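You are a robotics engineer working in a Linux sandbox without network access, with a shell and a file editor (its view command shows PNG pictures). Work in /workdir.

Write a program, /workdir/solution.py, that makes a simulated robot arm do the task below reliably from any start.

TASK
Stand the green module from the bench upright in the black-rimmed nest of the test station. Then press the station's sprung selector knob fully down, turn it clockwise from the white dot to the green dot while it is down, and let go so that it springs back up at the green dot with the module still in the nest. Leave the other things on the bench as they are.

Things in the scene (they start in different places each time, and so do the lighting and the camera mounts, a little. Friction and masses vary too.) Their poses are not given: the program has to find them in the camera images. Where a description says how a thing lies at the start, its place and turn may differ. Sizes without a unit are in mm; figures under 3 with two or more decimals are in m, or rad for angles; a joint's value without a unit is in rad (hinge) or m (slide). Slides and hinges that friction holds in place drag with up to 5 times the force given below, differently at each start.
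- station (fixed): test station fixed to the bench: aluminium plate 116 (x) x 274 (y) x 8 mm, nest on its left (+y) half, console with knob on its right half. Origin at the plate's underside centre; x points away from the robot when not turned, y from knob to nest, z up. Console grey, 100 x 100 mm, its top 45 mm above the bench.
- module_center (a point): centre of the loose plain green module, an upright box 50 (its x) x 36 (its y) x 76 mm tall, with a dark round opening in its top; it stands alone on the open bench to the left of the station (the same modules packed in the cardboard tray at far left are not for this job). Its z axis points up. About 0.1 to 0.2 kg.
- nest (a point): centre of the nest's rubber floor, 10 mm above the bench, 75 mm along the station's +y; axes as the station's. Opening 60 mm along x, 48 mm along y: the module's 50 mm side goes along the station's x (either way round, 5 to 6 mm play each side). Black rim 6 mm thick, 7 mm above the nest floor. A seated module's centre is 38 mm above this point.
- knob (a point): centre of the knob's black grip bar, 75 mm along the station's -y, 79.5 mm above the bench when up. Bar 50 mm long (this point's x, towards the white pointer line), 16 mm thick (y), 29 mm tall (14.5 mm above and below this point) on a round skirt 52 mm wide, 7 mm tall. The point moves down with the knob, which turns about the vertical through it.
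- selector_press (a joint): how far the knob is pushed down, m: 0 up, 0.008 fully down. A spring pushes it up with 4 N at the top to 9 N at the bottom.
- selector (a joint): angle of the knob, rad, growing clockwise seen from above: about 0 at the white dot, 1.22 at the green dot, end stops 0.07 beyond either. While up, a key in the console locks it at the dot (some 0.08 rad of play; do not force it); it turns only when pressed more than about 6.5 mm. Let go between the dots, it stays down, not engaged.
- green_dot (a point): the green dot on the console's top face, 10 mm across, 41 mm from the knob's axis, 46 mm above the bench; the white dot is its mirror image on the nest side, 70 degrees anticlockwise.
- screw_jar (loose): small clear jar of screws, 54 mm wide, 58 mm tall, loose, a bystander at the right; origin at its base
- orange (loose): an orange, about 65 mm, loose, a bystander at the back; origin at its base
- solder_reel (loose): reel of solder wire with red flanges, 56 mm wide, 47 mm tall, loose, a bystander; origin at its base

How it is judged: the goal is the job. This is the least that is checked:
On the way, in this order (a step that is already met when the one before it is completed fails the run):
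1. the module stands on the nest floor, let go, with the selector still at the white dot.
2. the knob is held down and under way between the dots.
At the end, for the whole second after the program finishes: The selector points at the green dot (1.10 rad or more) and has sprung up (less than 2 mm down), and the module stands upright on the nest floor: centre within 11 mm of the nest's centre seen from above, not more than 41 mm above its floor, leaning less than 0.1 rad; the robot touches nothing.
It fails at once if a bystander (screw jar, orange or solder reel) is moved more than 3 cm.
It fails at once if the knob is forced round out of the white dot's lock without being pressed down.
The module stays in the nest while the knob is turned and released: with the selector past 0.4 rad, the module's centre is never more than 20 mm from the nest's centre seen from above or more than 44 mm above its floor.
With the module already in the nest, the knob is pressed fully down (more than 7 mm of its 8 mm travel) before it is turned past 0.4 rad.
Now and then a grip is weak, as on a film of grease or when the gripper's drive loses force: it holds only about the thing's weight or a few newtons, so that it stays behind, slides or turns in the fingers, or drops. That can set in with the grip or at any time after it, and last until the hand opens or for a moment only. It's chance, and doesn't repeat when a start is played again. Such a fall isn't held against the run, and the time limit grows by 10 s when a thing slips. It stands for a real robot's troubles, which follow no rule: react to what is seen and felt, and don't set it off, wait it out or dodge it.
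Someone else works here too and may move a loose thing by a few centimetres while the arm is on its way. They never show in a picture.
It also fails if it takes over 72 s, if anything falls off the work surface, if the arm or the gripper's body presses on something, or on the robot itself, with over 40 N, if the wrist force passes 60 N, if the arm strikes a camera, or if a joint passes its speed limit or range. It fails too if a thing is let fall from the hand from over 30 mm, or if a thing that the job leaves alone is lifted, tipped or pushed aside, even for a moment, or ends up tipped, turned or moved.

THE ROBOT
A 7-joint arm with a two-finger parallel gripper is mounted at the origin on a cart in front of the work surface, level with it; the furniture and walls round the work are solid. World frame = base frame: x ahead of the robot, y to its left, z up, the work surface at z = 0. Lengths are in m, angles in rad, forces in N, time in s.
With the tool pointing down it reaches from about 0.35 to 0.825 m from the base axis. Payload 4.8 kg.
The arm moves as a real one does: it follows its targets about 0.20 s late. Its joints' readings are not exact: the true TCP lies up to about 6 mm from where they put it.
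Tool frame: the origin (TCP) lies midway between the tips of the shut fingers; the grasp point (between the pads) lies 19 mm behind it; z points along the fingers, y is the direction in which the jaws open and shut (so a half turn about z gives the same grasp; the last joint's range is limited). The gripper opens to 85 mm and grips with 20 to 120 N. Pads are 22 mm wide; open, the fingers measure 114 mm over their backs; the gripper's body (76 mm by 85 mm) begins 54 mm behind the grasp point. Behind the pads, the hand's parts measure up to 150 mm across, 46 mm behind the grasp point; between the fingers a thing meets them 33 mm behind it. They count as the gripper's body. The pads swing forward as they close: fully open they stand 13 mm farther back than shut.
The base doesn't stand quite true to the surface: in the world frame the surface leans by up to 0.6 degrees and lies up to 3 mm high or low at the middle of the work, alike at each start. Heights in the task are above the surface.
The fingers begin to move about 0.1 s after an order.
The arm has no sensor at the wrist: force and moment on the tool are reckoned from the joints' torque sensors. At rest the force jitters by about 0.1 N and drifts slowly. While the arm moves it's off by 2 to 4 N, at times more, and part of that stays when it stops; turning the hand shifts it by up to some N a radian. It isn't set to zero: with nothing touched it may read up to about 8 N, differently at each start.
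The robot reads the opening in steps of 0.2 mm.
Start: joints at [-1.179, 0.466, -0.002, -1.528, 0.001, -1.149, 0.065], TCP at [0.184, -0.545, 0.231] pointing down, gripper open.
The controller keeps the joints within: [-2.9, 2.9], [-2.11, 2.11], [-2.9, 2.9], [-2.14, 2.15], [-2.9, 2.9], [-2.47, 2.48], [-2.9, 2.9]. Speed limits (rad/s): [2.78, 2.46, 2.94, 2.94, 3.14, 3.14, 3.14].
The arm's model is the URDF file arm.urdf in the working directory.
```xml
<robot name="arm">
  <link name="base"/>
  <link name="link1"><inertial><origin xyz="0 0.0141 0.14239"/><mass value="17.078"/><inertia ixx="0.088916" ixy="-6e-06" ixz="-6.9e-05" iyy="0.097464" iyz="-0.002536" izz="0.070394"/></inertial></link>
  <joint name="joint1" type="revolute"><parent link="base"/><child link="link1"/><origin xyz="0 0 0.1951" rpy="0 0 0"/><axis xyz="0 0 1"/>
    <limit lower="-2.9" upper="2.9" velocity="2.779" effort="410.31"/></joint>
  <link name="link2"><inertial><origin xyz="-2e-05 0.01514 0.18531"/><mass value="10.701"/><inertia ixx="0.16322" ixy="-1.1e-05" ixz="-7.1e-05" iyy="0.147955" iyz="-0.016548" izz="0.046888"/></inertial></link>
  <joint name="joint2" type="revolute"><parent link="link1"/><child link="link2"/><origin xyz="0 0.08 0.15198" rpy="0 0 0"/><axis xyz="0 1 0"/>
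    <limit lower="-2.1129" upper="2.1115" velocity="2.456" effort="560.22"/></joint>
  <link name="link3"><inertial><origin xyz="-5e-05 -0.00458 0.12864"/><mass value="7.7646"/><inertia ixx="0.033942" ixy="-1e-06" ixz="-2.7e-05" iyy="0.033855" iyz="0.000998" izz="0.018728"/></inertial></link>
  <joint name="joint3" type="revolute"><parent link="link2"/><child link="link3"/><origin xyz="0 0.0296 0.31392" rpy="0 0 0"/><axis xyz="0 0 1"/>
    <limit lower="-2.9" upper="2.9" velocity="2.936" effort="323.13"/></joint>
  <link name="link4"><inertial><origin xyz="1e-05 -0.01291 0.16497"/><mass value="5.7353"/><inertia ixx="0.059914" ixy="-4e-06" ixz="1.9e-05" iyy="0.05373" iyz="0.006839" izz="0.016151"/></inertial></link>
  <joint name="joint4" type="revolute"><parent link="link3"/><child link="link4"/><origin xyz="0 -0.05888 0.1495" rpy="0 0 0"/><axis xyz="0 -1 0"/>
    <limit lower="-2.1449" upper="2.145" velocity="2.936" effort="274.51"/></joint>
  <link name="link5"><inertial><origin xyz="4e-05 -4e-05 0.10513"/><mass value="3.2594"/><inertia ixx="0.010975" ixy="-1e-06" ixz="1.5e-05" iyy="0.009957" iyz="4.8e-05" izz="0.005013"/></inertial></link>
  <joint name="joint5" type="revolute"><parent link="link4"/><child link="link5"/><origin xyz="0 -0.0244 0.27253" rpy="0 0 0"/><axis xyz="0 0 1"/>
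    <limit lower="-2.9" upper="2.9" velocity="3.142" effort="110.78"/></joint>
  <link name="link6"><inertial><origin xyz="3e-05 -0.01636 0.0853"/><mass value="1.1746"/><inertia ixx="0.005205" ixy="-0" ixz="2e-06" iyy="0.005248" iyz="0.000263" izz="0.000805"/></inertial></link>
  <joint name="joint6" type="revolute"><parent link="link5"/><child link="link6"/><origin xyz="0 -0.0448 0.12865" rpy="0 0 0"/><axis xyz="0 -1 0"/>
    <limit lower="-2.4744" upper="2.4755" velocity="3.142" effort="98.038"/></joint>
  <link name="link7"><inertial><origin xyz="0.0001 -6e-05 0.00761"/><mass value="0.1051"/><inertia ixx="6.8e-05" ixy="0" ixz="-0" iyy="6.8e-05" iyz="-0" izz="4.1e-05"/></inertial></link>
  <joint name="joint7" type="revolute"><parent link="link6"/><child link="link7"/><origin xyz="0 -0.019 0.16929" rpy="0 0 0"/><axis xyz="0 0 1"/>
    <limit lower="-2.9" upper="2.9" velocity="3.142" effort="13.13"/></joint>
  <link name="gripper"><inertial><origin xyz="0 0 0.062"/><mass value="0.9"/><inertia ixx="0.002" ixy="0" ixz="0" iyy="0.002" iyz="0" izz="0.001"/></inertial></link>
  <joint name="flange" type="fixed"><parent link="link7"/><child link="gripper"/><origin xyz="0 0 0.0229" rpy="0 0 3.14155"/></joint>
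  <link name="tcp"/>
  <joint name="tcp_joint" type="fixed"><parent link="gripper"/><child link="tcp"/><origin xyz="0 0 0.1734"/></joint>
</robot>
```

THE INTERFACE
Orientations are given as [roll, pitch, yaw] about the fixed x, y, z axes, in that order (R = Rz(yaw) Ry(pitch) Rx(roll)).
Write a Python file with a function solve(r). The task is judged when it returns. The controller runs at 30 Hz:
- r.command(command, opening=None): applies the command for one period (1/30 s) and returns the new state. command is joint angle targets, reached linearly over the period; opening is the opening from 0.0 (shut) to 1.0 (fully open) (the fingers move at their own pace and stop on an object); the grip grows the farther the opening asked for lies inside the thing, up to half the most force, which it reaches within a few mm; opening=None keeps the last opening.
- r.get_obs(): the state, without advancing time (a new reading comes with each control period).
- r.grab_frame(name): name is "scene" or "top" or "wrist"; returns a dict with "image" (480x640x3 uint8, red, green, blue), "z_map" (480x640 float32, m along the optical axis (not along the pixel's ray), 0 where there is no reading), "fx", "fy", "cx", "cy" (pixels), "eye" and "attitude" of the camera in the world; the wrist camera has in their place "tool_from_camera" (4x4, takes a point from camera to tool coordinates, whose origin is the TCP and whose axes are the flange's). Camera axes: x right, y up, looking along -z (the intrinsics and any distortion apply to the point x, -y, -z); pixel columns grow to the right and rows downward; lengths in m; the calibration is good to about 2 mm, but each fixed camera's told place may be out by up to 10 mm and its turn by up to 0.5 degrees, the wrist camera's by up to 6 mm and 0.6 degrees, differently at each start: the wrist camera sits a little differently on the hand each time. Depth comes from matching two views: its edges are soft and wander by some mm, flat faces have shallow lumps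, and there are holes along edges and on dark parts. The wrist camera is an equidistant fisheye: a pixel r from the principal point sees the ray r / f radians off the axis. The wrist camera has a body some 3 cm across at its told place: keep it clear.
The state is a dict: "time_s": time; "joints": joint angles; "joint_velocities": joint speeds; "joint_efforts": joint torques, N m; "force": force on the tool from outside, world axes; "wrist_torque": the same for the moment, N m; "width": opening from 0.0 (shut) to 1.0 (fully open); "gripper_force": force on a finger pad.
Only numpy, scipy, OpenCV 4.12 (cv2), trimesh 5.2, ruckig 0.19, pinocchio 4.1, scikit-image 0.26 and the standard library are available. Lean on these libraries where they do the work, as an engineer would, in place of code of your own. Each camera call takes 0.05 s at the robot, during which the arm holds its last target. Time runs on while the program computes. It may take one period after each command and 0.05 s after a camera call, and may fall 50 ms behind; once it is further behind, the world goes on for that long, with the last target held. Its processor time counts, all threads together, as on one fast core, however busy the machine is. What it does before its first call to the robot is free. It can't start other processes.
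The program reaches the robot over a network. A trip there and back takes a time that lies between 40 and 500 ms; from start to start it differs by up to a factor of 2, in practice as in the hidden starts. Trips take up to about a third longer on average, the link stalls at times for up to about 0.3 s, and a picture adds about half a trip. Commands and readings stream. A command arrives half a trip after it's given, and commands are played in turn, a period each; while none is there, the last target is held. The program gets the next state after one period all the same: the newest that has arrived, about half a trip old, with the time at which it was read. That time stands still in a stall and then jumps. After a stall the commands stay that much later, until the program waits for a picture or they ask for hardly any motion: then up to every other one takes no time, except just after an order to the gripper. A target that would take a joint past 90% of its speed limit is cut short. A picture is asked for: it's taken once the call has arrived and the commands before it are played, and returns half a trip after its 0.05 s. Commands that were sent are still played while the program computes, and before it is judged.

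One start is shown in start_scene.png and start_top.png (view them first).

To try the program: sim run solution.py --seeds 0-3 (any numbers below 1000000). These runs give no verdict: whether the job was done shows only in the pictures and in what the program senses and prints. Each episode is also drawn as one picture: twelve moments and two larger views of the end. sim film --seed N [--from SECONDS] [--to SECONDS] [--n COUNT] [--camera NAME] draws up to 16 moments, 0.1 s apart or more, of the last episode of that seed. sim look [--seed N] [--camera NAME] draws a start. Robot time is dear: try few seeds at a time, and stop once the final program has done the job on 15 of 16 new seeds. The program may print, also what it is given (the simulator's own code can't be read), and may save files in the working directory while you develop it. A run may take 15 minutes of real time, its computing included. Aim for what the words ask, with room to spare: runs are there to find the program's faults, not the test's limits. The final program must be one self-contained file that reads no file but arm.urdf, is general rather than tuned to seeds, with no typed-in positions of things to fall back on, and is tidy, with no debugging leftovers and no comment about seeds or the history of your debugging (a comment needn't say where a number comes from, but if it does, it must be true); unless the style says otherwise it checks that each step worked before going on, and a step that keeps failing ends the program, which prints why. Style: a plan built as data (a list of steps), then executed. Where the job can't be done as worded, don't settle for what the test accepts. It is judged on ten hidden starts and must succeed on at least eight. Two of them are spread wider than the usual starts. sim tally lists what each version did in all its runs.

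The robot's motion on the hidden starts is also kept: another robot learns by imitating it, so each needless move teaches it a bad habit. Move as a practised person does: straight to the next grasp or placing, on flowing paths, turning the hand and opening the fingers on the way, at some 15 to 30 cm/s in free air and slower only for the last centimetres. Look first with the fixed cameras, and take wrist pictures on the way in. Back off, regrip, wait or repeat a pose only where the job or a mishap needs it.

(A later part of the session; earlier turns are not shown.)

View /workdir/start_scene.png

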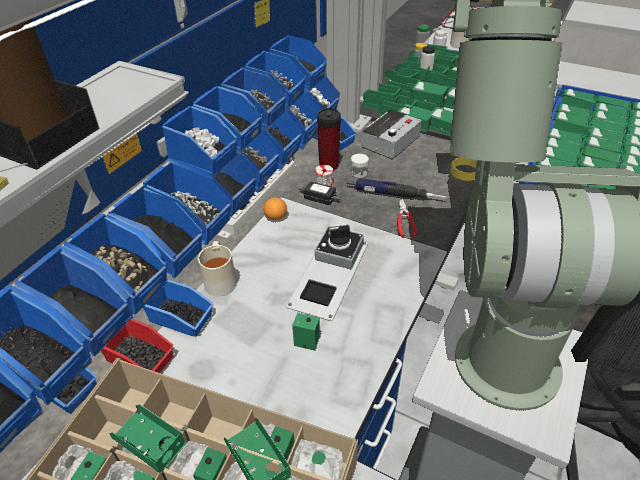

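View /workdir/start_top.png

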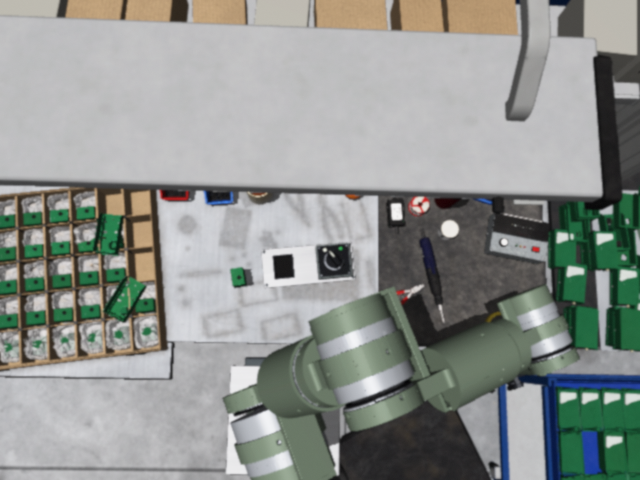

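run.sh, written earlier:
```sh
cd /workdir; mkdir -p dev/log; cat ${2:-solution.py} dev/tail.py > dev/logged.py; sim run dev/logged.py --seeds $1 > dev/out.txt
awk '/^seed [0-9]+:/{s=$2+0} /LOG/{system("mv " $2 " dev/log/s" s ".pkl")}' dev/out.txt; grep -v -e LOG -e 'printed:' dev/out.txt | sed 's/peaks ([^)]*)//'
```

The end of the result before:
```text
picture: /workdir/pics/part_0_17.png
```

```bash
cd /workdir; cp solution.py dev/with_dbg.py; PYTHONPATH=dev python - <<'E'
import ed
from ed import *
ed.s=''.join(l for l in ed.s.splitlines(True) if 'DBG' not in l)
rep('''        self.target[:3] -= hand_frame(self.target)[:3, :3] @ apply(in_hand, -self.grasp.height * UP)
''','''        placed = hand_frame(self.target) @ in_hand
        lowest_corner = abs(placed[2, :2]) @ size / 2 if placed[2, 2] < np.cos(0.05) else 0.0
        self.target[:3] += place - apply(placed, -self.grasp.height * UP) + lowest_corner * UP
''')
rep("top, _ = measure_module(view, self.arm.pose, 0.07)","top, size = measure_module(view, self.arm.pose, 0.07)")
rep("abs(self.width - width) < 0.003 and","-0.003 < self.width - width < 0.005 and")
rep("abs(z) < 0.009","-0.009 < z < 0.002")
rep("bottom[2] + 0.003,","bottom[2] + 0.002,")
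rep('''returns its upper face's centre there."""''','''returns its upper face's pose."""''')
rep("        return in_hand[:3, 3]\n","        return top\n")
between("        upper_face = self.aim(","        self.put_down(0.002)",'''        face = self.aim(view, view.bench(spot, 0.15)[:3, 3], spot[3])
        # The camera sees the end at the tool's +x; only the module's top has the opening.
        _, width, height = self.grasp
        seen_end = [np.copysign(MODULE[2] / 2, np.cos(yaw_of(face) - spot[3])), 0, -height / 2]
        self.top_end = 1 if shows_opening(view, face, seen_end, [0, width, height]) else -1
''')
rep('''        self.module = "stood up"
        self.reach_for_module()
        require(self.module == "upright", "the module fell over again", ModuleAstray)
''','''        self.module = "stood up"

    def check_stood_up(self):
        self.reach_for_module()
        require(self.module == "upright", "the module fell over again")
''')
rep('''    Step("grasp module",''','''    Step("check that it stands", Job.check_stood_up, "reach for module", "stood up"),
    Step("grasp module",''')
rep('''    print("Done: the module is in the nest and the selector is at the green dot.")''','''    print(f"Done: the module is in the nest and the selector has sprung up at {job.knob[0]:.2f} rad.")''')
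rep("FAST, CARRY, NEAR, GENTLE, FEELING = 0.28, 0.18, 0.10, 0.03, 0.0025     # speeds of the hand","# Speeds of the hand. The arm is stiff and answers late, so it must meet hard things very slowly.\nFAST, CARRY, NEAR, GENTLE, FEELING = 0.28, 0.18, 0.10, 0.03, 0.0025")
rep('''    """Edges of the two fully open finger pads, tool frame."""''','''    """Visible edges of the two fully open finger pads, tool frame."""''')
save()
E
awk 'length>112{print FILENAME": "FNR": "length}' solution.py; wc -l solution.py
python - <<'E'
import pickle
from solution import *
np.set_printoptions(precision=3,suppress=True)
n,f,o=[p for p in pickle.load(open('dev/log/s12.pkl','rb'))['pic'] if p[0]=='scene'][-1]
v=View(f,pin.SE3(pin.rpy.rpyToMatrix(np.array(f['attitude'])),np.array(f['eye'])).homogeneous);P=v.points
for z in np.arange(.34,.62,.04):
    k=(abs(P[:,2]-z)<.02);a=P[k&(np.hypot(P[:,0]-.4,P[:,1]-.166)<.13)];b=P[k&(P[:,0]>.6)&(abs(P[:,1]-.15)<.2)]
    print(round(z,2),len(a) and np.percentile(a[:,0]-.4,[50,99]),len(b) and np.percentile(b[:,0],[1,5]))
E
sim run solution.py --seeds 100-107 | grep -v printed: | sed 's/peaks ([^)]*)//'
```

View /workdir/pics/part_0_17.png

```text
solution.py: 715: 115
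solution.py: 757: 113
870 solution.py
0.34 [-0.029  0.074] [0.748 0.773]
0.38 [-0.053  0.049] [0.824 0.826]
0.42 [-0.052  0.03 ] [0.758 0.761]
0.46 [-0.093  0.011] [0.704 0.706]
0.5 [-0.004  0.041] [0.691 0.693]
0.54 [-0.042  0.021] [0.702 0.713]
0.58 [-0.092 -0.042] [0.722 0.725]
seed 100: ran (23.77 s, 0.12 s of it while the program computed)
  : {'wrist_N': 26.11, 'joint_speed': 0.34}
    Done: the module is in the nest and the selector has sprung up at 1.25 rad.
seed 101: ran (24.57 s, 0.17 s of it while the program computed)
  : {'wrist_N': 29.71, 'joint_speed': 0.34}
    Done: the module is in the nest and the selector has sprung up at 1.19 rad.
seed 102: ran (23.75 s, 0.18 s of it while the program computed)
  : {'wrist_N': 24.29, 'joint_speed': 0.46}; upsets: ['module was moved 26 mm at 3.5 s']
    Done: the module is in the nest and the selector has sprung up at 1.24 rad.
seed 103: ran (22.08 s, 0.17 s of it while the program computed)
  : {'wrist_N': 28.05, 'joint_speed': 0.56}; upsets: ['module was moved 18 mm at 2.7 s']
    Done: the module is in the nest and the selector has sprung up at 1.24 rad.
seed 104: ran (28.42 s, 0.17 s of it while the program computed)
  : {'wrist_N': 29.66, 'joint_speed': 0.35}
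    7.4 s, carry to nest: the module slipped out of the fingers.
    Done: the module is in the nest and the selector has sprung up at 1.25 rad.
seed 105: ran (22.94 s, 0.23 s of it while the program computed)
  : {'wrist_N': 33.51, 'joint_speed': 0.34}; upsets: ['module was moved 29 mm at 3.3 s']
    Done: the module is in the nest and the selector has sprung up at 1.20 rad.
seed 106: ran (24.52 s, 0.18 s of it while the program computed)
  : {'wrist_N': 27.04, 'joint_speed': 0.33}
    Done: the module is in the nest and the selector has sprung up at 1.23 rad.
seed 107: ran (23.57 s, 0.22 s of it while the program computed)
  : {'wrist_N': 25.5, 'joint_speed': 0.33}
    Done: the module is in the nest and the selector has sprung up at 1.21 rad.
seed 100 drawn, picture: /workdir/pics/film_38_100.png
seed 101 drawn, picture: /workdir/pics/film_38_101.png
seed 102 drawn, picture: /workdir/pics/film_38_102.png
seed 103 drawn, picture: /workdir/pics/film_38_103.png
seed 104 drawn, picture: /workdir/pics/film_38_104.png
seed 105 drawn, picture: /workdir/pics/film_38_105.png
seed 106 drawn, picture: /workdir/pics/film_38_106.png
seed 107 drawn, picture: /workdir/pics/film_38_107.png
8 run
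```

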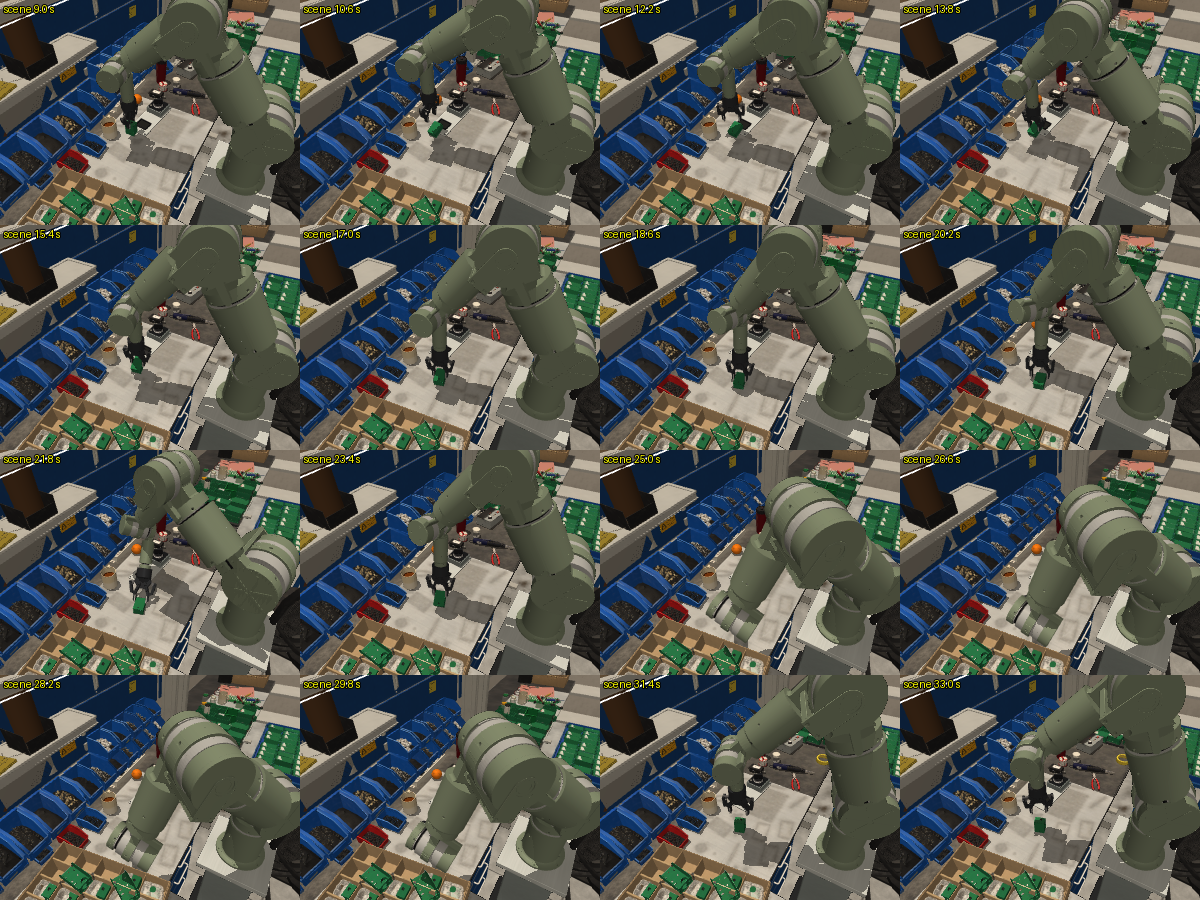

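```bash
cd /workdir; sim film --seed 104 --from 5.9 --to 8.9 --n 16 --camera wrist | tee dev/o; cp $(awk '{print $2}' dev/o) dev/a.png; sim tally | tail -15
```

View /workdir/dev/a.png

```text
picture: /workdir/pics/part_1_104.png
version 1, dev/probe0.py: 4 runs, on seeds 0-3; peak wrist force 0 N, highest fall 0 mm, largest shift of a thing to be left alone 0 mm
version 2, dev/probe1.py: 3 runs, on seeds 1-3; peak wrist force 1 N, highest fall 0 mm, largest shift of a thing to be left alone 0 mm
version 3, dev/logged.py: 2 runs, on seeds 0-1; peak wrist force 62 N, highest fall 0 mm, largest shift of a thing to be left alone 0 mm
version 4, dev/logged.py: 2 runs, on seeds 0-1; peak wrist force 42 N, highest fall 0 mm, largest shift of a thing to be left alone 0 mm
version 5, dev/logged.py: 8 runs, on seeds 1-8; peak wrist force 33 N, highest fall 22 mm, largest shift of a thing to be left alone 0 mm
version 6, dev/logged.py: 8 runs, on seeds 3,9-15; peak wrist force 35 N, highest fall 0 mm, largest shift of a thing to be left alone 0 mm
version 7, dev/logged.py: 3 runs, on seeds 16-18; peak wrist force 43 N, highest fall 33 mm, largest shift of a thing to be left alone 0 mm
version 8, solution.py as it stands: 8 runs, on seeds 100-107; peak wrist force 34 N, highest fall 0 mm, largest shift of a thing to be left alone 0 mm
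```

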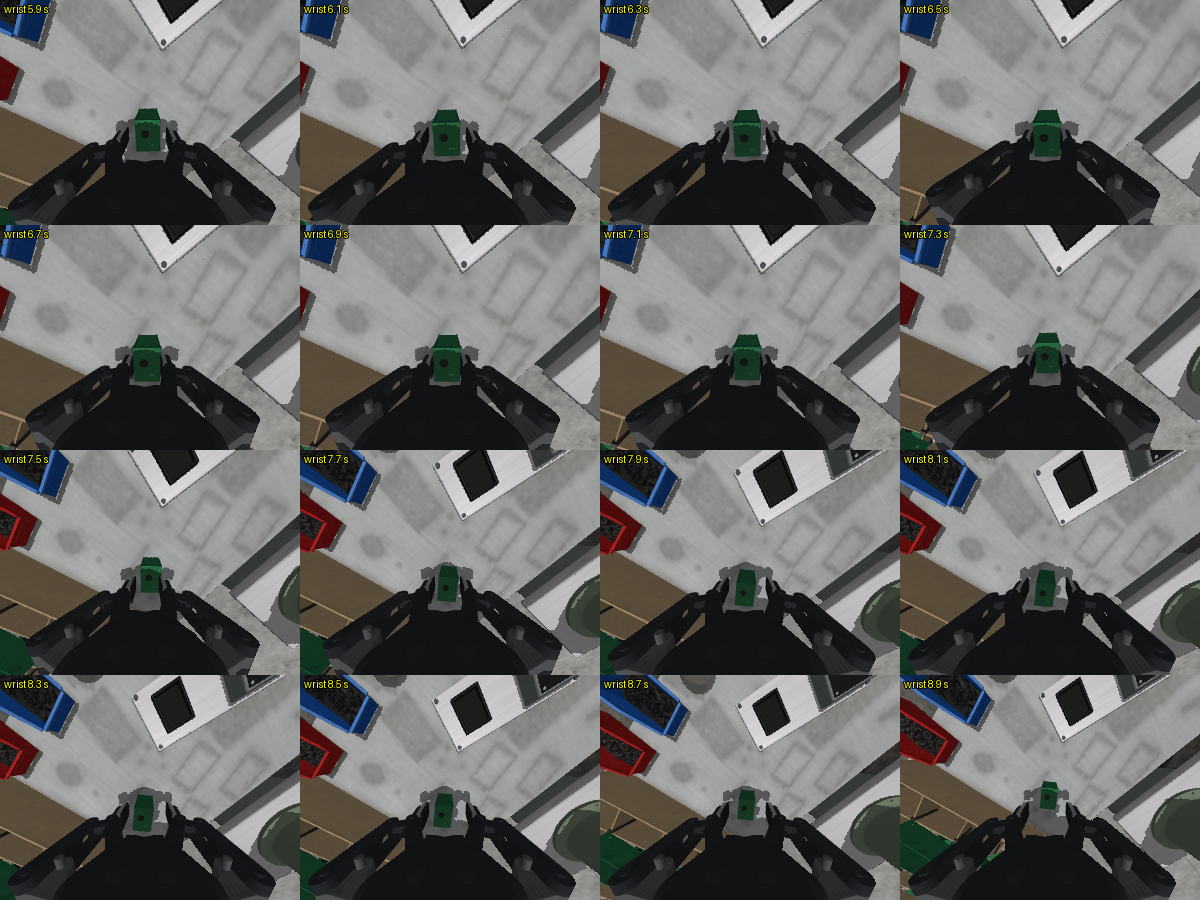

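```bash
cd /workdir; bash dev/run.sh 104; python dev/trace.py 104 6.4 8 6; sed -n '345,870p' solution.py
```

```text
seed 104: ran (23.28 s, 0.12 s of it while the program computed)
  : {'wrist_N': 30.55, 'joint_speed': 0.35}
    Done: the module is in the nest and the selector has sprung up at 1.23 rad.
seed 104 drawn, picture: /workdir/pics/film_39_104.png
1 run
6.48 [ 48.2 -51.5] [392.6 244.9  47.9 -51.5] F [-0.9  1.4 20.3] Mz -0.05 op 35.1 w 35.6 g 23.0
6.68 [ 52.1 -51.5] [392.6 244.9  47.9 -51.5] F [-1.0  1.4 20.8] Mz -0.07 op 35.1 w 35.6 g 23.1
6.88 [ 68.2 -51.5] [392.6 244.9  47.9 -51.5] F [-1.1  1.4 20.8] Mz -0.06 op 35.1 w 35.6 g 23.1
7.08 [ 85.9 -50.8] [390.8 243.6  51.2 -51.5] F [-0.8 -0.2  0.3] Mz 0.02 op 35.1 w 35.6 g 22.4
7.28 [ 92.1 -46.7] [388.0 241.5  68.8 -51.4] F [-1.4 -1.2 -1.7] Mz 0.10 op 35.1 w 35.6 g 22.4
7.47 [ 92.2 -40.7] [395.5 241.5  88.9 -49.5] F [-0.4 -0.4 -0.4] Mz 0.14 op 35.1 w 35.4 g 18.7
7.68 [ 92.2 -34.6] [408.5 217.0  94.4 -44.9] F [-0.3  0.3  0.2] Mz -0.01 op 35.1 w 35.4 g 18.9
7.88 [ 92.2 -28.6] [423.3 184.5  94.5 -39.3] F [ 0.1  0.7  1.1] Mz -0.08 op 35.1 w 35.4 g 18.9
    plane[:3, :3] = pin.Quaternion.FromTwoVectors(UP, normal).matrix()
    middle, size, degrees = cv2.minAreaRect(np.float32(to_local(plane, points[on_face])[:, :2] * 1000))
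    yaw = np.radians(degrees + 90 * (size[0] < size[1]))
    return plane @ transform(np.r_[middle, 0] / 1000, yaw * UP), np.sort(size)[::-1] / 1000


def shows_opening(view, pose, centre, size):
    """Whether the module's face with this centre and size, in the frame `pose`, has the dark opening."""
    grid = np.array(list(product(span(0.4, 0.05), repeat=3))) * size + centre
    enclosed = np.float32(ndimage.binary_fill_holes(view.green) & ~view.green)
    return np.nan_to_num(sample(enclosed, view.project(apply(pose, grid)))).mean() > 0.025


def measure_knob(view, station):
    """The knob's clockwise angle from the white dot and how far it is down, from a wrist picture."""
    points = to_local(station, view.points) - [*SKIRT[:2], 0]
    radius = np.hypot(points[:, 0], points[:, 1])
    bar = points[(radius < 0.03) & (abs(points[:, 2] - BAR_TOP) < 0.014)]
    panel = points[(abs(radius - 0.04) < 0.005) & (abs(points[:, 2] - PANEL_TOP) < 0.008)]
    require(min(len(bar), len(panel)) > 50, "the knob cannot be seen")
    top = np.median(bar[:, 2])
    x, y = np.linalg.eigh(np.cov(bar[abs(bar[:, 2] - top) < 0.003, :2].T))[1][:, 1]
    down = BAR_TOP - PANEL_TOP - (top - np.median(panel[:, 2]))
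    return DOT_ANGLE - wrap(np.arctan2(y, x), np.pi), down


# ---------------------------------------------------------------- arm

# Speeds of the hand. The arm is stiff and answers late, so it must meet hard things very slowly.
FAST, CARRY, NEAR, GENTLE, FEELING = 0.28, 0.18, 0.10, 0.03, 0.0025
TURN_RATE, SWING_RATE = 1.5, 0.7    # about the vertical, and when the hand leans over
SQUEEZE = 0.0009        # how far inside a thing the fingers are sent, for a grip of some 25 N


def hand_pose(position, yaw, pitch=0.0):
    """A pose of the hand; at zero pitch it points straight down."""
    return np.r_[position, yaw, pitch]


def hand_frame(pose):
    return pin.SE3(pin.rpy.rpyToMatrix(np.pi, pose[4], pose[3]), pose[:3]).homogeneous


def raised(pose, height):
    return pose + [0, 0, height, 0, 0]


def at_height(pose, height):
    return raised(pose, height - pose[2])


class Arm:
    """Streams hand poses to the robot and reads its sensors."""

    MOVING_JOINTS = [0, 1, 3, 4, 5, 6]      # joint 3 stays put, which keeps the elbow up

    def __init__(self, robot):
        self.model = pin.buildModelFromUrdf("arm.urdf")
        self.data = self.model.createData()
        self.tcp = self.model.getFrameId("tcp")
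        self.robot = robot
        self.state = robot.get_obs()
        self.stale = 0                      # periods since the last new reading
        self.joints = np.array(self.state["joints"])
        self.pose = hand_pose(self.tool[:3, 3], yaw_of(self.tool))

    @property
    def tool(self):
        return self.forward(np.array(self.state["joints"]))

    @property
    def width(self):
        return self.state["width"] * MAX_OPENING

    @property
    def force(self):
        return np.array(self.state["force"])

    @property
    def pad_force(self):
        return self.state["gripper_force"]

    def forward(self, joints):
        pin.framesForwardKinematics(self.model, self.data, joints)
        return self.data.oMf[self.tcp].homogeneous

    def inverse(self, pose):
        goal, joints = hand_frame(pose), self.joints.copy()
        limits = self.model.upperPositionLimit - 0.02
        for _ in range(20):
            tool = self.forward(joints)
            error = np.r_[goal[:3, 3] - tool[:3, 3], pin.log3(goal[:3, :3] @ tool[:3, :3].T)]
            if abs(error).max() < 1e-6 and (abs(joints) < limits).all():
                return joints
            jacobian = pin.computeFrameJacobian(self.model, self.data, joints, self.tcp,
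                                                pin.LOCAL_WORLD_ALIGNED)
            joints[self.MOVING_JOINTS] += np.linalg.solve(jacobian[:, self.MOVING_JOINTS], error)
        raise StepFailed("the path leaves the arm's reach")

    def command(self, pose, opening=None):
        self.joints, self.pose = self.inverse(pose), pose
        state = self.robot.command(self.joints, None if opening is None else opening / MAX_OPENING)
        self.stale = self.stale + 1 if state["time_s"] == self.state["time_s"] else 0
        self.state = state

    def path(self, legs, turn_rate=TURN_RATE, blend=0.5):
        """A pose per period through (pose, speed) legs, with ends and corners smoothed."""
        corners = np.array([self.pose] + [goal for goal, _ in legs])
        changes = np.diff(corners, axis=0)
        durations = np.maximum(np.linalg.norm(changes[:, :3], axis=1) / [speed for _, speed in legs],
                               abs(changes[:, 3:]).max(1) / turn_rate)
        times = np.r_[0, np.cumsum(durations + 1e-6)]
        poses = np.transpose([np.interp(np.arange(0, times[-1] + DT, DT), times, axis) for axis in corners.T])
        half = int(blend / DT / 2)
        window = np.hanning(2 * half + 3)[1:-1]
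        padded = np.pad(poses, ((half, half), (0, 0)), "edge")
        return ndimage.convolve1d(padded, window / window.sum(), axis=0, mode="nearest")[1:]

    def move(self, legs, opening=None, stop=lambda: False, turn_rate=TURN_RATE):
        """Follow the legs; False if `stop` cut the move short."""
        for pose in self.path(legs, turn_rate):
            self.command(pose, opening)
            if stop():
                return False
        return True

    def wait(self, done, timeout, opening=None):
        for _ in range(round(timeout / DT)):
            if done():
                return True
            self.command(self.pose, opening)
        return done()

    def settle(self, tolerance):
        """Let the lagging arm catch up with its target."""
        self.wait(lambda: np.linalg.norm(self.tool[:3, 3] - self.pose[:3]) < tolerance
                  and abs(self.state["joints"] - self.joints).max() < 5 * tolerance, 0.7)

    def feel_down(self, legs, depth):
        """Follow the legs, then creep down by up to `depth`; True if something hard is met."""
        recent = deque(maxlen=24)
        for pose in self.path([*legs, (raised(legs[-1][0], -depth), FEELING)]):
            self.command(pose)
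            self.wait(lambda: self.stale < 3, 1.0)
            recent.append(self.force[2])
            if recent[-1] - np.median(recent) > 6:
                self.pose = at_height(pose, self.tool[2, 3])
                return True
        return False

    def grip(self, width):
        """Close on a thing, lightly enough that it slides in the pads before a knock gets hard."""
        for opening in np.linspace(width + 0.002, width - SQUEEZE, 6):
            self.command(self.pose, opening)
        return self.wait(lambda: -0.003 < self.width - width < 0.005 and self.pad_force > 6, 0.8)

    def release(self, width, opening):
        require(self.wait(lambda: self.width > width + 0.004, 1.5, opening), "the fingers did not open")

    def picture(self, camera):
        """A camera's frame, and the tool's pose at the moment it was taken."""
        before = self.state
        frame = self.robot.grab_frame(camera)
        self.state = self.robot.get_obs()
        while self.state["time_s"] < before["time_s"] + 0.1:
            self.command(self.pose)
        times, joints, speeds = ([state[key] for state in (before, self.state)]
                                 for key in ("time_s", "joints", "joint_velocities"))
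        # Between the readings lie two half trips, then the camera's 0.05 s and a third half trip.
        taken = times[0] + (times[1] - times[0] - 0.05) * 2 / 3
        return frame, self.forward(CubicHermiteSpline(times, joints, speeds)(taken))


def bowed_line(start, goal, bow):
    """Hand poses from start to goal, with the middle pushed away from the arm's base by `bow`."""
    line = np.linspace(start, goal, 9)
    line[:, :2] *= 1 + (bow * np.sin(np.linspace(0, np.pi, len(line))) / np.hypot(*line[:, :2].T))[:, None]
    return line


def hand_clearance(pose, opening, obstacles):
    """Sideways room between the hand, coming down to `pose`, and obstacle points."""
    local = to_local(hand_frame(pose), obstacles)
    x, y, z = local[local[:, 2] < 0.008].T
    behind_tips = [0.015, 0.025, 0.04, 0.06, 0.07]
    half_width = np.interp(-z, behind_tips, [0.011, 0.011, 0.014, 0.02, 0.04])
    half_span = np.interp(-z, behind_tips, [0.008, 0.015, 0.02, 0.038, 0.038]) + opening / 2
    room = np.maximum(abs(x) - half_width, abs(y) - half_span)
    return np.sort(room)[4] if len(room) > 4 else np.inf


# ---------------------------------------------------------------- the job

HOVER = 0.125           # height of the fingertips for a wrist picture
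GRASP_DEPTH = 0.027     # how far below the module's top the fingertips go
FINGER_ROOM = 0.020     # how much wider than a thing the fingers are as they pass it
CARRY_HEIGHT = 0.044    # lift that clears the nest's rim even if the module slides in the pads
LEAN = np.pi / 4        # the hand swings between plus and minus this to stand a fallen module up
PRESS_FORCE = 16.0      # holds the knob on its bottom stop against the 9 N spring

Grasp = namedtuple("Grasp", "pose width height")    # hand pose; the module across the jaws and upwards


class Job:
    """What is known of the scene, and the actions that the plan is made of."""

    def __init__(self, robot):
        self.arm = Arm(robot)
        self.mount = None       # wrist camera in the tool frame
        self.station = None     # the station's pose
        self.clutter = None     # points on the things that stand on the bench
        self.module = "upright"  # or "fallen", "stood up", "seated"
        self.grasp = None       # how to take the module
        self.place = None       # where the held module is to be put down
        self.target = None      # hand pose that puts it there
        self.top_end = 0        # sign of the tool's x at a fallen module's top
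        self.knob = (0.0, 0.0)  # angle from the white dot, and depth
        self.free_force = None  # force reading before the knob is touched

    # ---- looking

    def fixed_view(self, camera):
        frame, _ = self.arm.picture(camera)
        attitude = pin.rpy.rpyToMatrix(np.array(frame["attitude"], float))
        return View(frame, pin.SE3(attitude, np.array(frame["eye"], float)).homogeneous)

    def wrist_view(self):
        self.arm.settle(0.006)
        frame, tool = self.arm.picture("wrist")
        if self.mount is None:
            self.mount = calibrate_wrist(frame)
        return View(frame, tool @ self.mount)

    def update_station(self, view, reach):
        station, support = fit_station(view, self.station, reach, 0)
        require(support >= 16, "the station was not recognised in the wrist picture")
        self.station = station

    def is_seated(self, top):
        """Whether a module with this upper face stands on the nest's floor."""
        local = np.linalg.inv(self.station) @ top
        x, y, z = local[:3, 3] - NEST - MODULE[2] * UP
        return (np.hypot(x, y) < 0.010 and -0.009 < z < 0.002 and local[2, 2] > np.cos(0.07)
                and abs(wrap(yaw_of(local), np.pi)) < 0.3)

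    def survey(self):
        for camera in ("scene", "top"):
            view = self.fixed_view(camera)
            try:
                if self.station is None:
                    self.station = find_station(view)
                    heights, in_reach = work_area(view)
                    self.clutter = view.points[in_reach & (heights > 0.025) & (heights < 0.25)
                                               & ~grow(view.green, 4)[view.pixels]][::4]
                module = find_module(view, apply(self.station, NEST))
                return self.choose_grasp(view, module @ transform(MODULE[2] / 2 * UP))
            except StepFailed as error:
                problem = error
        raise problem

    # ---- the module

    def nest_yaw(self, grasp):
        """The hand's yaw that lines the grasped module up with the nest."""
        ahead = yaw_of(self.station)
        return ahead if grasp.width == MODULE[1] else ahead + np.copysign(np.pi / 2, grasp.pose[3] - ahead)

    def choose_grasp(self, view, top):
        """Of the four grasps of an upright module, one with room for the hand and little turning."""
        distance = np.linalg.norm(view.points[:, :2] - top[:2, 3], axis=1)
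        ignored = view.green.copy()     # the module and the hand, with their soft edges
        ignored[view.pixels] |= view.points[:, 2] > top[2, 3] + 0.04
        obstacles = view.points[(distance > 0.025) & (distance < 0.13)
                                & ~grow(ignored, 9 if view.fisheye else 4)[view.pixels]]
        ahead = yaw_of(self.station)
        tips = apply(top, -GRASP_DEPTH / 2 * UP) - GRASP_DEPTH / 2 * UP
        grasps = [Grasp(hand_pose(tips, ahead + wrap(yaw_of(top) + quarter * np.pi / 2 - ahead)),
                        MODULE[1 - quarter % 2], MODULE[2]) for quarter in range(4)]

        # From afar the hand turns on the way at no cost, but the room is less certain.
        first_turn_cost, wanted_room = (2.0, 0.007) if view.fisheye else (0.1, 0.014)

        def cost(grasp):
            yaws = [self.arm.pose[3], grasp.pose[3], self.nest_yaw(grasp), ahead + DOT_ANGLE]
            turning = abs(np.diff(yaws)) @ [first_turn_cost, 1.0, 1.0]
            room = hand_clearance(grasp.pose, grasp.width + FINGER_ROOM, obstacles)
            return turning + 3 * (grasp.width > MODULE[1]) + 1500 * max(0.0, wanted_room - room)

        self.grasp = min((grasp for grasp in grasps if abs(grasp.pose[3] - bearing(tips)) < 2.6), key=cost)

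    def reach_for_module(self):
        arm = self.arm
        height = max(HOVER, self.grasp.pose[2] + 0.075)
        hover = at_height(self.grasp.pose, height)
        start = at_height(arm.pose, max(arm.pose[2], height))
        radius = np.hypot(*bowed_line(start, hover, 0)[:, :2].T)
        line = bowed_line(start, hover, max(0.0, min(INNER_REACH, *radius[[0, -1]]) - radius.min()))
        if arm.width < self.grasp.width + 0.004:
            arm.release(self.grasp.width, self.grasp.width + FINGER_ROOM)
        arm.move([(start, NEAR)] + [(pose, FAST) for pose in line[1:]])

        view = self.wrist_view()
        top, (length, width) = measure_module(view, hover, 0.13)
        if abs(length - MODULE[2]) < 0.012:
            self.module = "fallen"
            return self.choose_fallen_grasp(top, width)
        require(abs([length, width] - MODULE[:2]).max() < 0.008, "the module is not in full view")
        require(self.module != "stood up" or shows_opening(view, top, 0, MODULE * [1, 1, 0]),
                "the module stands on its head")
        self.module = "seated" if self.is_seated(top) else "upright"
        self.choose_grasp(view, top)

    def grasp_module(self):
        arm, (pose, width, _) = self.arm, self.grasp
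        free = arm.force
        legs = [(raised(pose, GRASP_DEPTH + 0.022), NEAR), (pose, 0.7 * NEAR)]
        require(arm.move(legs, width + FINGER_ROOM, stop=lambda: np.linalg.norm(arm.force - free) > 14),
                "the hand met something on the way down")
        arm.settle(0.004)
        require(arm.grip(width), "the fingers have no firm hold of the module")

    def expect_module_here(self):
        self.grasp = self.grasp._replace(pose=hand_pose([*self.arm.tool[:2, 3], 0.06], self.arm.pose[3]))

    def require_module_held(self):
        if self.arm.pad_force < 0.2:
            self.expect_module_here()
            raise ModuleAstray("the module slipped out of the fingers")

    def carry(self, legs, turn_rate=TURN_RATE):
        for pose in self.arm.path(legs, turn_rate):
            self.arm.command(pose)
            self.require_module_held()

    def carry_over(self, goal):
        """Lift the module and bring it above `goal`, swerving round anything near the way."""
        start, goal = (at_height(pose, self.grasp.pose[2] + CARRY_HEIGHT) for pose in (self.arm.pose, goal))
        for bow in np.arange(0, 0.05, 0.01):
            line = bowed_line(start, goal, -bow)
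            room = cdist(line[:, :2], self.clutter[:, :2]).min(1)
            if room.min() >= min(0.055, room[0], room[-1]):
                break
        self.carry([(start, NEAR)] + [(pose, CARRY) for pose in line[1:]])

    def aim(self, view, place, yaw):
        """Set the target from how the module sits in the hand; returns its upper face's pose."""
        self.require_module_held()
        top, size = measure_module(view, self.arm.pose, 0.07)
        in_hand = self.mount @ np.linalg.inv(view.pose) @ top
        lean = np.arctan2(in_hand[0, 2], -in_hand[2, 2])
        self.place = place
        self.target = hand_pose(place, yaw, -lean if abs(lean) > 0.04 else 0.0)
        placed = hand_frame(self.target) @ in_hand
        lowest_corner = abs(placed[2, :2]) @ size / 2 if placed[2, 2] < np.cos(0.05) else 0.0
        self.target[:3] += place - apply(placed, -self.grasp.height * UP) + lowest_corner * UP
        return top

    def carry_to_nest(self):
        self.carry_over(hand_pose(apply(self.station, NEST), self.nest_yaw(self.grasp)))
        view = self.wrist_view()
        self.update_station(view, 0.026)
        self.aim(view, apply(self.station, NEST), self.nest_yaw(self.grasp))

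    def put_down(self, doubt):
        """Lower the module to the target, whose height may be out by `doubt`, and let go."""
        arm, target = self.arm, self.target
        legs = [(raised(target, doubt + height), speed)
                for height, speed in ((0.016, 0.6 * NEAR), (0.004, GENTLE), (0, GENTLE / 3))]
        touched = arm.feel_down(legs, 2 * doubt + 0.006)
        self.require_module_held()
        require(touched and arm.pose[2] < target[2] + doubt + 0.003, "the module did not come to rest as expected")
        arm.release(self.grasp.width, self.grasp.width + FINGER_ROOM)
        self.expect_module_here()

    def seat_module(self):
        self.put_down(0.0005)

    # ---- a module that has fallen on its side

    def choose_fallen_grasp(self, top, width):
        width, height = MODULE[:2] if width > MODULE[:2].mean() else MODULE[1::-1]
        tips = apply(top, -height / 2 * UP) - 0.003 * UP
        sideways = bearing(tips) - np.pi / 4
        self.grasp = Grasp(hand_pose(tips, sideways + wrap(yaw_of(top) - sideways, np.pi)), width, height)

    def open_spot(self):
        """The hand pose on the bench beside the nest with most room to lean both ways."""
        def room(pose):
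            x, y, _ = abs(to_local(self.station, pose[:3]))
            off_plate = max(x - PLATE[0] / 2, y - PLATE[1] / 2) - MODULE[2] / 2
            return min(off_plate, *(hand_clearance(pose + [0, 0, 0.02, 0, pitch], MAX_OPENING, self.clutter)
                                    for pitch in (-LEAN, LEAN)))

        places = apply(self.station, list(product(span(0.16, 0.02), NEST[1] + np.arange(0, 0.25, 0.02), [0])))
        return max((hand_pose(place, bearing(place) - np.pi / 2) for place in places
                    if INNER_REACH < np.hypot(*place[:2]) < 0.58), key=room)

    def lay_on_open_bench(self):
        spot = self.open_spot()
        self.carry_over(spot)
        view = self.wrist_view()
        face = self.aim(view, view.bench(spot, 0.15)[:3, 3], spot[3])
        # The camera sees the end at the tool's +x; only the module's top has the opening.
        _, width, height = self.grasp
        seen_end = [np.copysign(MODULE[2] / 2, np.cos(yaw_of(face) - spot[3])), 0, -height / 2]
        self.top_end = 1 if shows_opening(view, face, seen_end, [0, width, height]) else -1
        self.put_down(0.002)

    def stand_module_up(self):
        """Grip it leaning over its top end, and swing the hand a quarter turn the other way."""
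        arm, (_, width, height) = self.arm, self.grasp
        yaw, pitch, off_centre = arm.pose[3], self.top_end * LEAN, 0.010
        tips = self.place + height / 2 * UP + self.top_end * off_centre * np.array([np.cos(yaw), np.sin(yaw), 0])
        arm.move([(raised(arm.pose, 0.008), NEAR), (hand_pose(tips, yaw, pitch), NEAR)], turn_rate=SWING_RATE)
        arm.settle(0.002)
        require(arm.grip(width), "the fingers have no firm hold of the module", ModuleAstray)
        self.target = at_height(hand_pose(tips, yaw, -pitch), self.place[2] + MODULE[2] / 2 + off_centre)
        clear = raised(self.target, 0.022)
        self.carry([(at_height(arm.pose, clear[2]), NEAR), (clear, NEAR)], SWING_RATE)
        self.put_down(0.003)
        back = hand_pose(apply(hand_frame(arm.pose), -0.05 * UP), yaw, -pitch)
        arm.move([(back, NEAR), (at_height(self.grasp.pose, HOVER), NEAR)], turn_rate=SWING_RATE)
        self.module = "stood up"

    def check_stood_up(self):
        self.reach_for_module()
        require(self.module == "upright", "the module fell over again")

    # ---- the knob

    def knob_pose(self, angle, down):
        """The hand astride the bar, its fingertips on the skirt so that pressing needs no friction."""
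        return hand_pose(apply(self.station, SKIRT - down * UP), yaw_of(self.station) + DOT_ANGLE - angle)

    def reach_for_knob(self):
        arm = self.arm
        legs = [(at_height(arm.pose, height), speed) for height, speed in ((0.08, NEAR), (HOVER - 0.01, CARRY))
                if arm.pose[2] < height]
        arm.move([*legs, (at_height(self.knob_pose(0, 0), HOVER), CARRY)])
        view = self.wrist_view()
        self.update_station(view, 0.020)
        top, _ = measure_module(view, apply(self.station, NEST), 0.12)
        require(self.is_seated(top), "the module does not stand upright in the nest", ModuleAstray)

    def grasp_knob(self):
        arm, pose = self.arm, raised(self.knob_pose(*self.knob), -0.0005)
        free = arm.force
        legs = [(raised(pose, height), speed) for height, speed in ((0.04, NEAR), (0.008, NEAR), (0, GENTLE))]
        require(arm.move(legs, BAR_THICKNESS + FINGER_ROOM, stop=lambda: np.linalg.norm(arm.force - free) > 16),
                "the hand met something on the way down")
        self.free_force = arm.force
        arm.settle(0.003)
        require(arm.grip(BAR_THICKNESS), "the fingers have no firm hold of the knob")

    def press_knob(self):
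        arm = self.arm
        bottom = at_height(arm.pose, self.knob_pose(0, KNOB_TRAVEL)[2])
        touched = arm.feel_down([(at_height(bottom, min(bottom[2] + 0.002, arm.pose[2])), GENTLE / 3)], 0.006)
        require(touched and arm.pose[2] < bottom[2] + 0.002, "the knob did not go fully down")

    def turn_knob(self):
        arm = self.arm
        green = hand_pose(arm.pose[:3], self.knob_pose(2 * DOT_ANGLE + 0.01, 0)[3])
        for pose in arm.path([(green, NEAR)], turn_rate=0.9):
            load = arm.force - self.free_force
            require(np.hypot(*load[:2]) < 35, "the knob binds")
            arm.command(raised(pose, np.clip((load[2] - PRESS_FORCE) * 4e-5, -0.0005, 0.0008)))
        arm.settle(0.003)
        if arm.width > BAR_THICKNESS + 0.001:   # the bar has prised the jaws apart and lags behind
            arm.release(BAR_THICKNESS, BAR_THICKNESS + 0.01)
            require(arm.grip(BAR_THICKNESS), "the knob slipped in the fingers")

    def release_knob(self):
        arm = self.arm
        arm.release(BAR_THICKNESS, 0.06)        # wider than the skirt, so that the knob springs up
        arm.move([(at_height(arm.pose, max(arm.pose[2], BAR_TOP)), NEAR), (at_height(arm.pose, HOVER), CARRY)])
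        view = self.wrist_view()
        self.update_station(view, 0.008)
        self.knob = angle, down = measure_knob(view, self.station)
        require(angle > 2 * DOT_ANGLE - 0.12 and down < 0.002, "the knob has not sprung up at the green dot")


# ---------------------------------------------------------------- the plan

# A step is passed over if `only_if` names another state of the module than the one last seen.
# After a failed check the plan goes on at `retry_from`, or at REFETCH if the module is astray.
Step = namedtuple("Step", "name action retry_from only_if", defaults=[None])

PLAN = [
    Step("survey", Job.survey, "survey"),
    Step("reach for module", Job.reach_for_module, "survey"),
    Step("grasp fallen module", Job.grasp_module, "reach for module", "fallen"),
    Step("lay it on open bench", Job.lay_on_open_bench, "lay it on open bench", "fallen"),
    Step("stand it up", Job.stand_module_up, "reach for module", "fallen"),
    Step("check that it stands", Job.check_stood_up, "reach for module", "stood up"),
    Step("grasp module", Job.grasp_module, "reach for module", "upright"),
    Step("carry to nest", Job.carry_to_nest, "carry to nest", "upright"),
    Step("seat module", Job.seat_module, "carry to nest", "upright"),
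    Step("reach for knob", Job.reach_for_knob, "reach for module"),
    Step("grasp knob", Job.grasp_knob, "release knob"),
    Step("press knob", Job.press_knob, "release knob"),
    Step("turn knob", Job.turn_knob, "release knob"),
    Step("release knob", Job.release_knob, "grasp knob"),
]
REFETCH = "reach for module"
MAX_FAILURES = 4


def solve(r):
    job, failures = Job(r), Counter()
    names = [step.name for step in PLAN]
    index = 0
    while index < len(PLAN):
        step = PLAN[index]
        try:
            if step.only_if in (None, job.module):
                step.action(job)
            index += 1
        except StepFailed as problem:
            print(f"{job.arm.state['time_s']:.1f} s, {step.name}: {problem}.")
            failures[step.name] += 1
            if failures[step.name] == MAX_FAILURES:
                print(f"Giving up: '{step.name}' keeps failing.")
                return
            index = names.index(REFETCH if isinstance(problem, ModuleAstray) else step.retry_from)
    print(f"Done: the module is in the nest and the selector has sprung up at {job.knob[0]:.2f} rad.")
```

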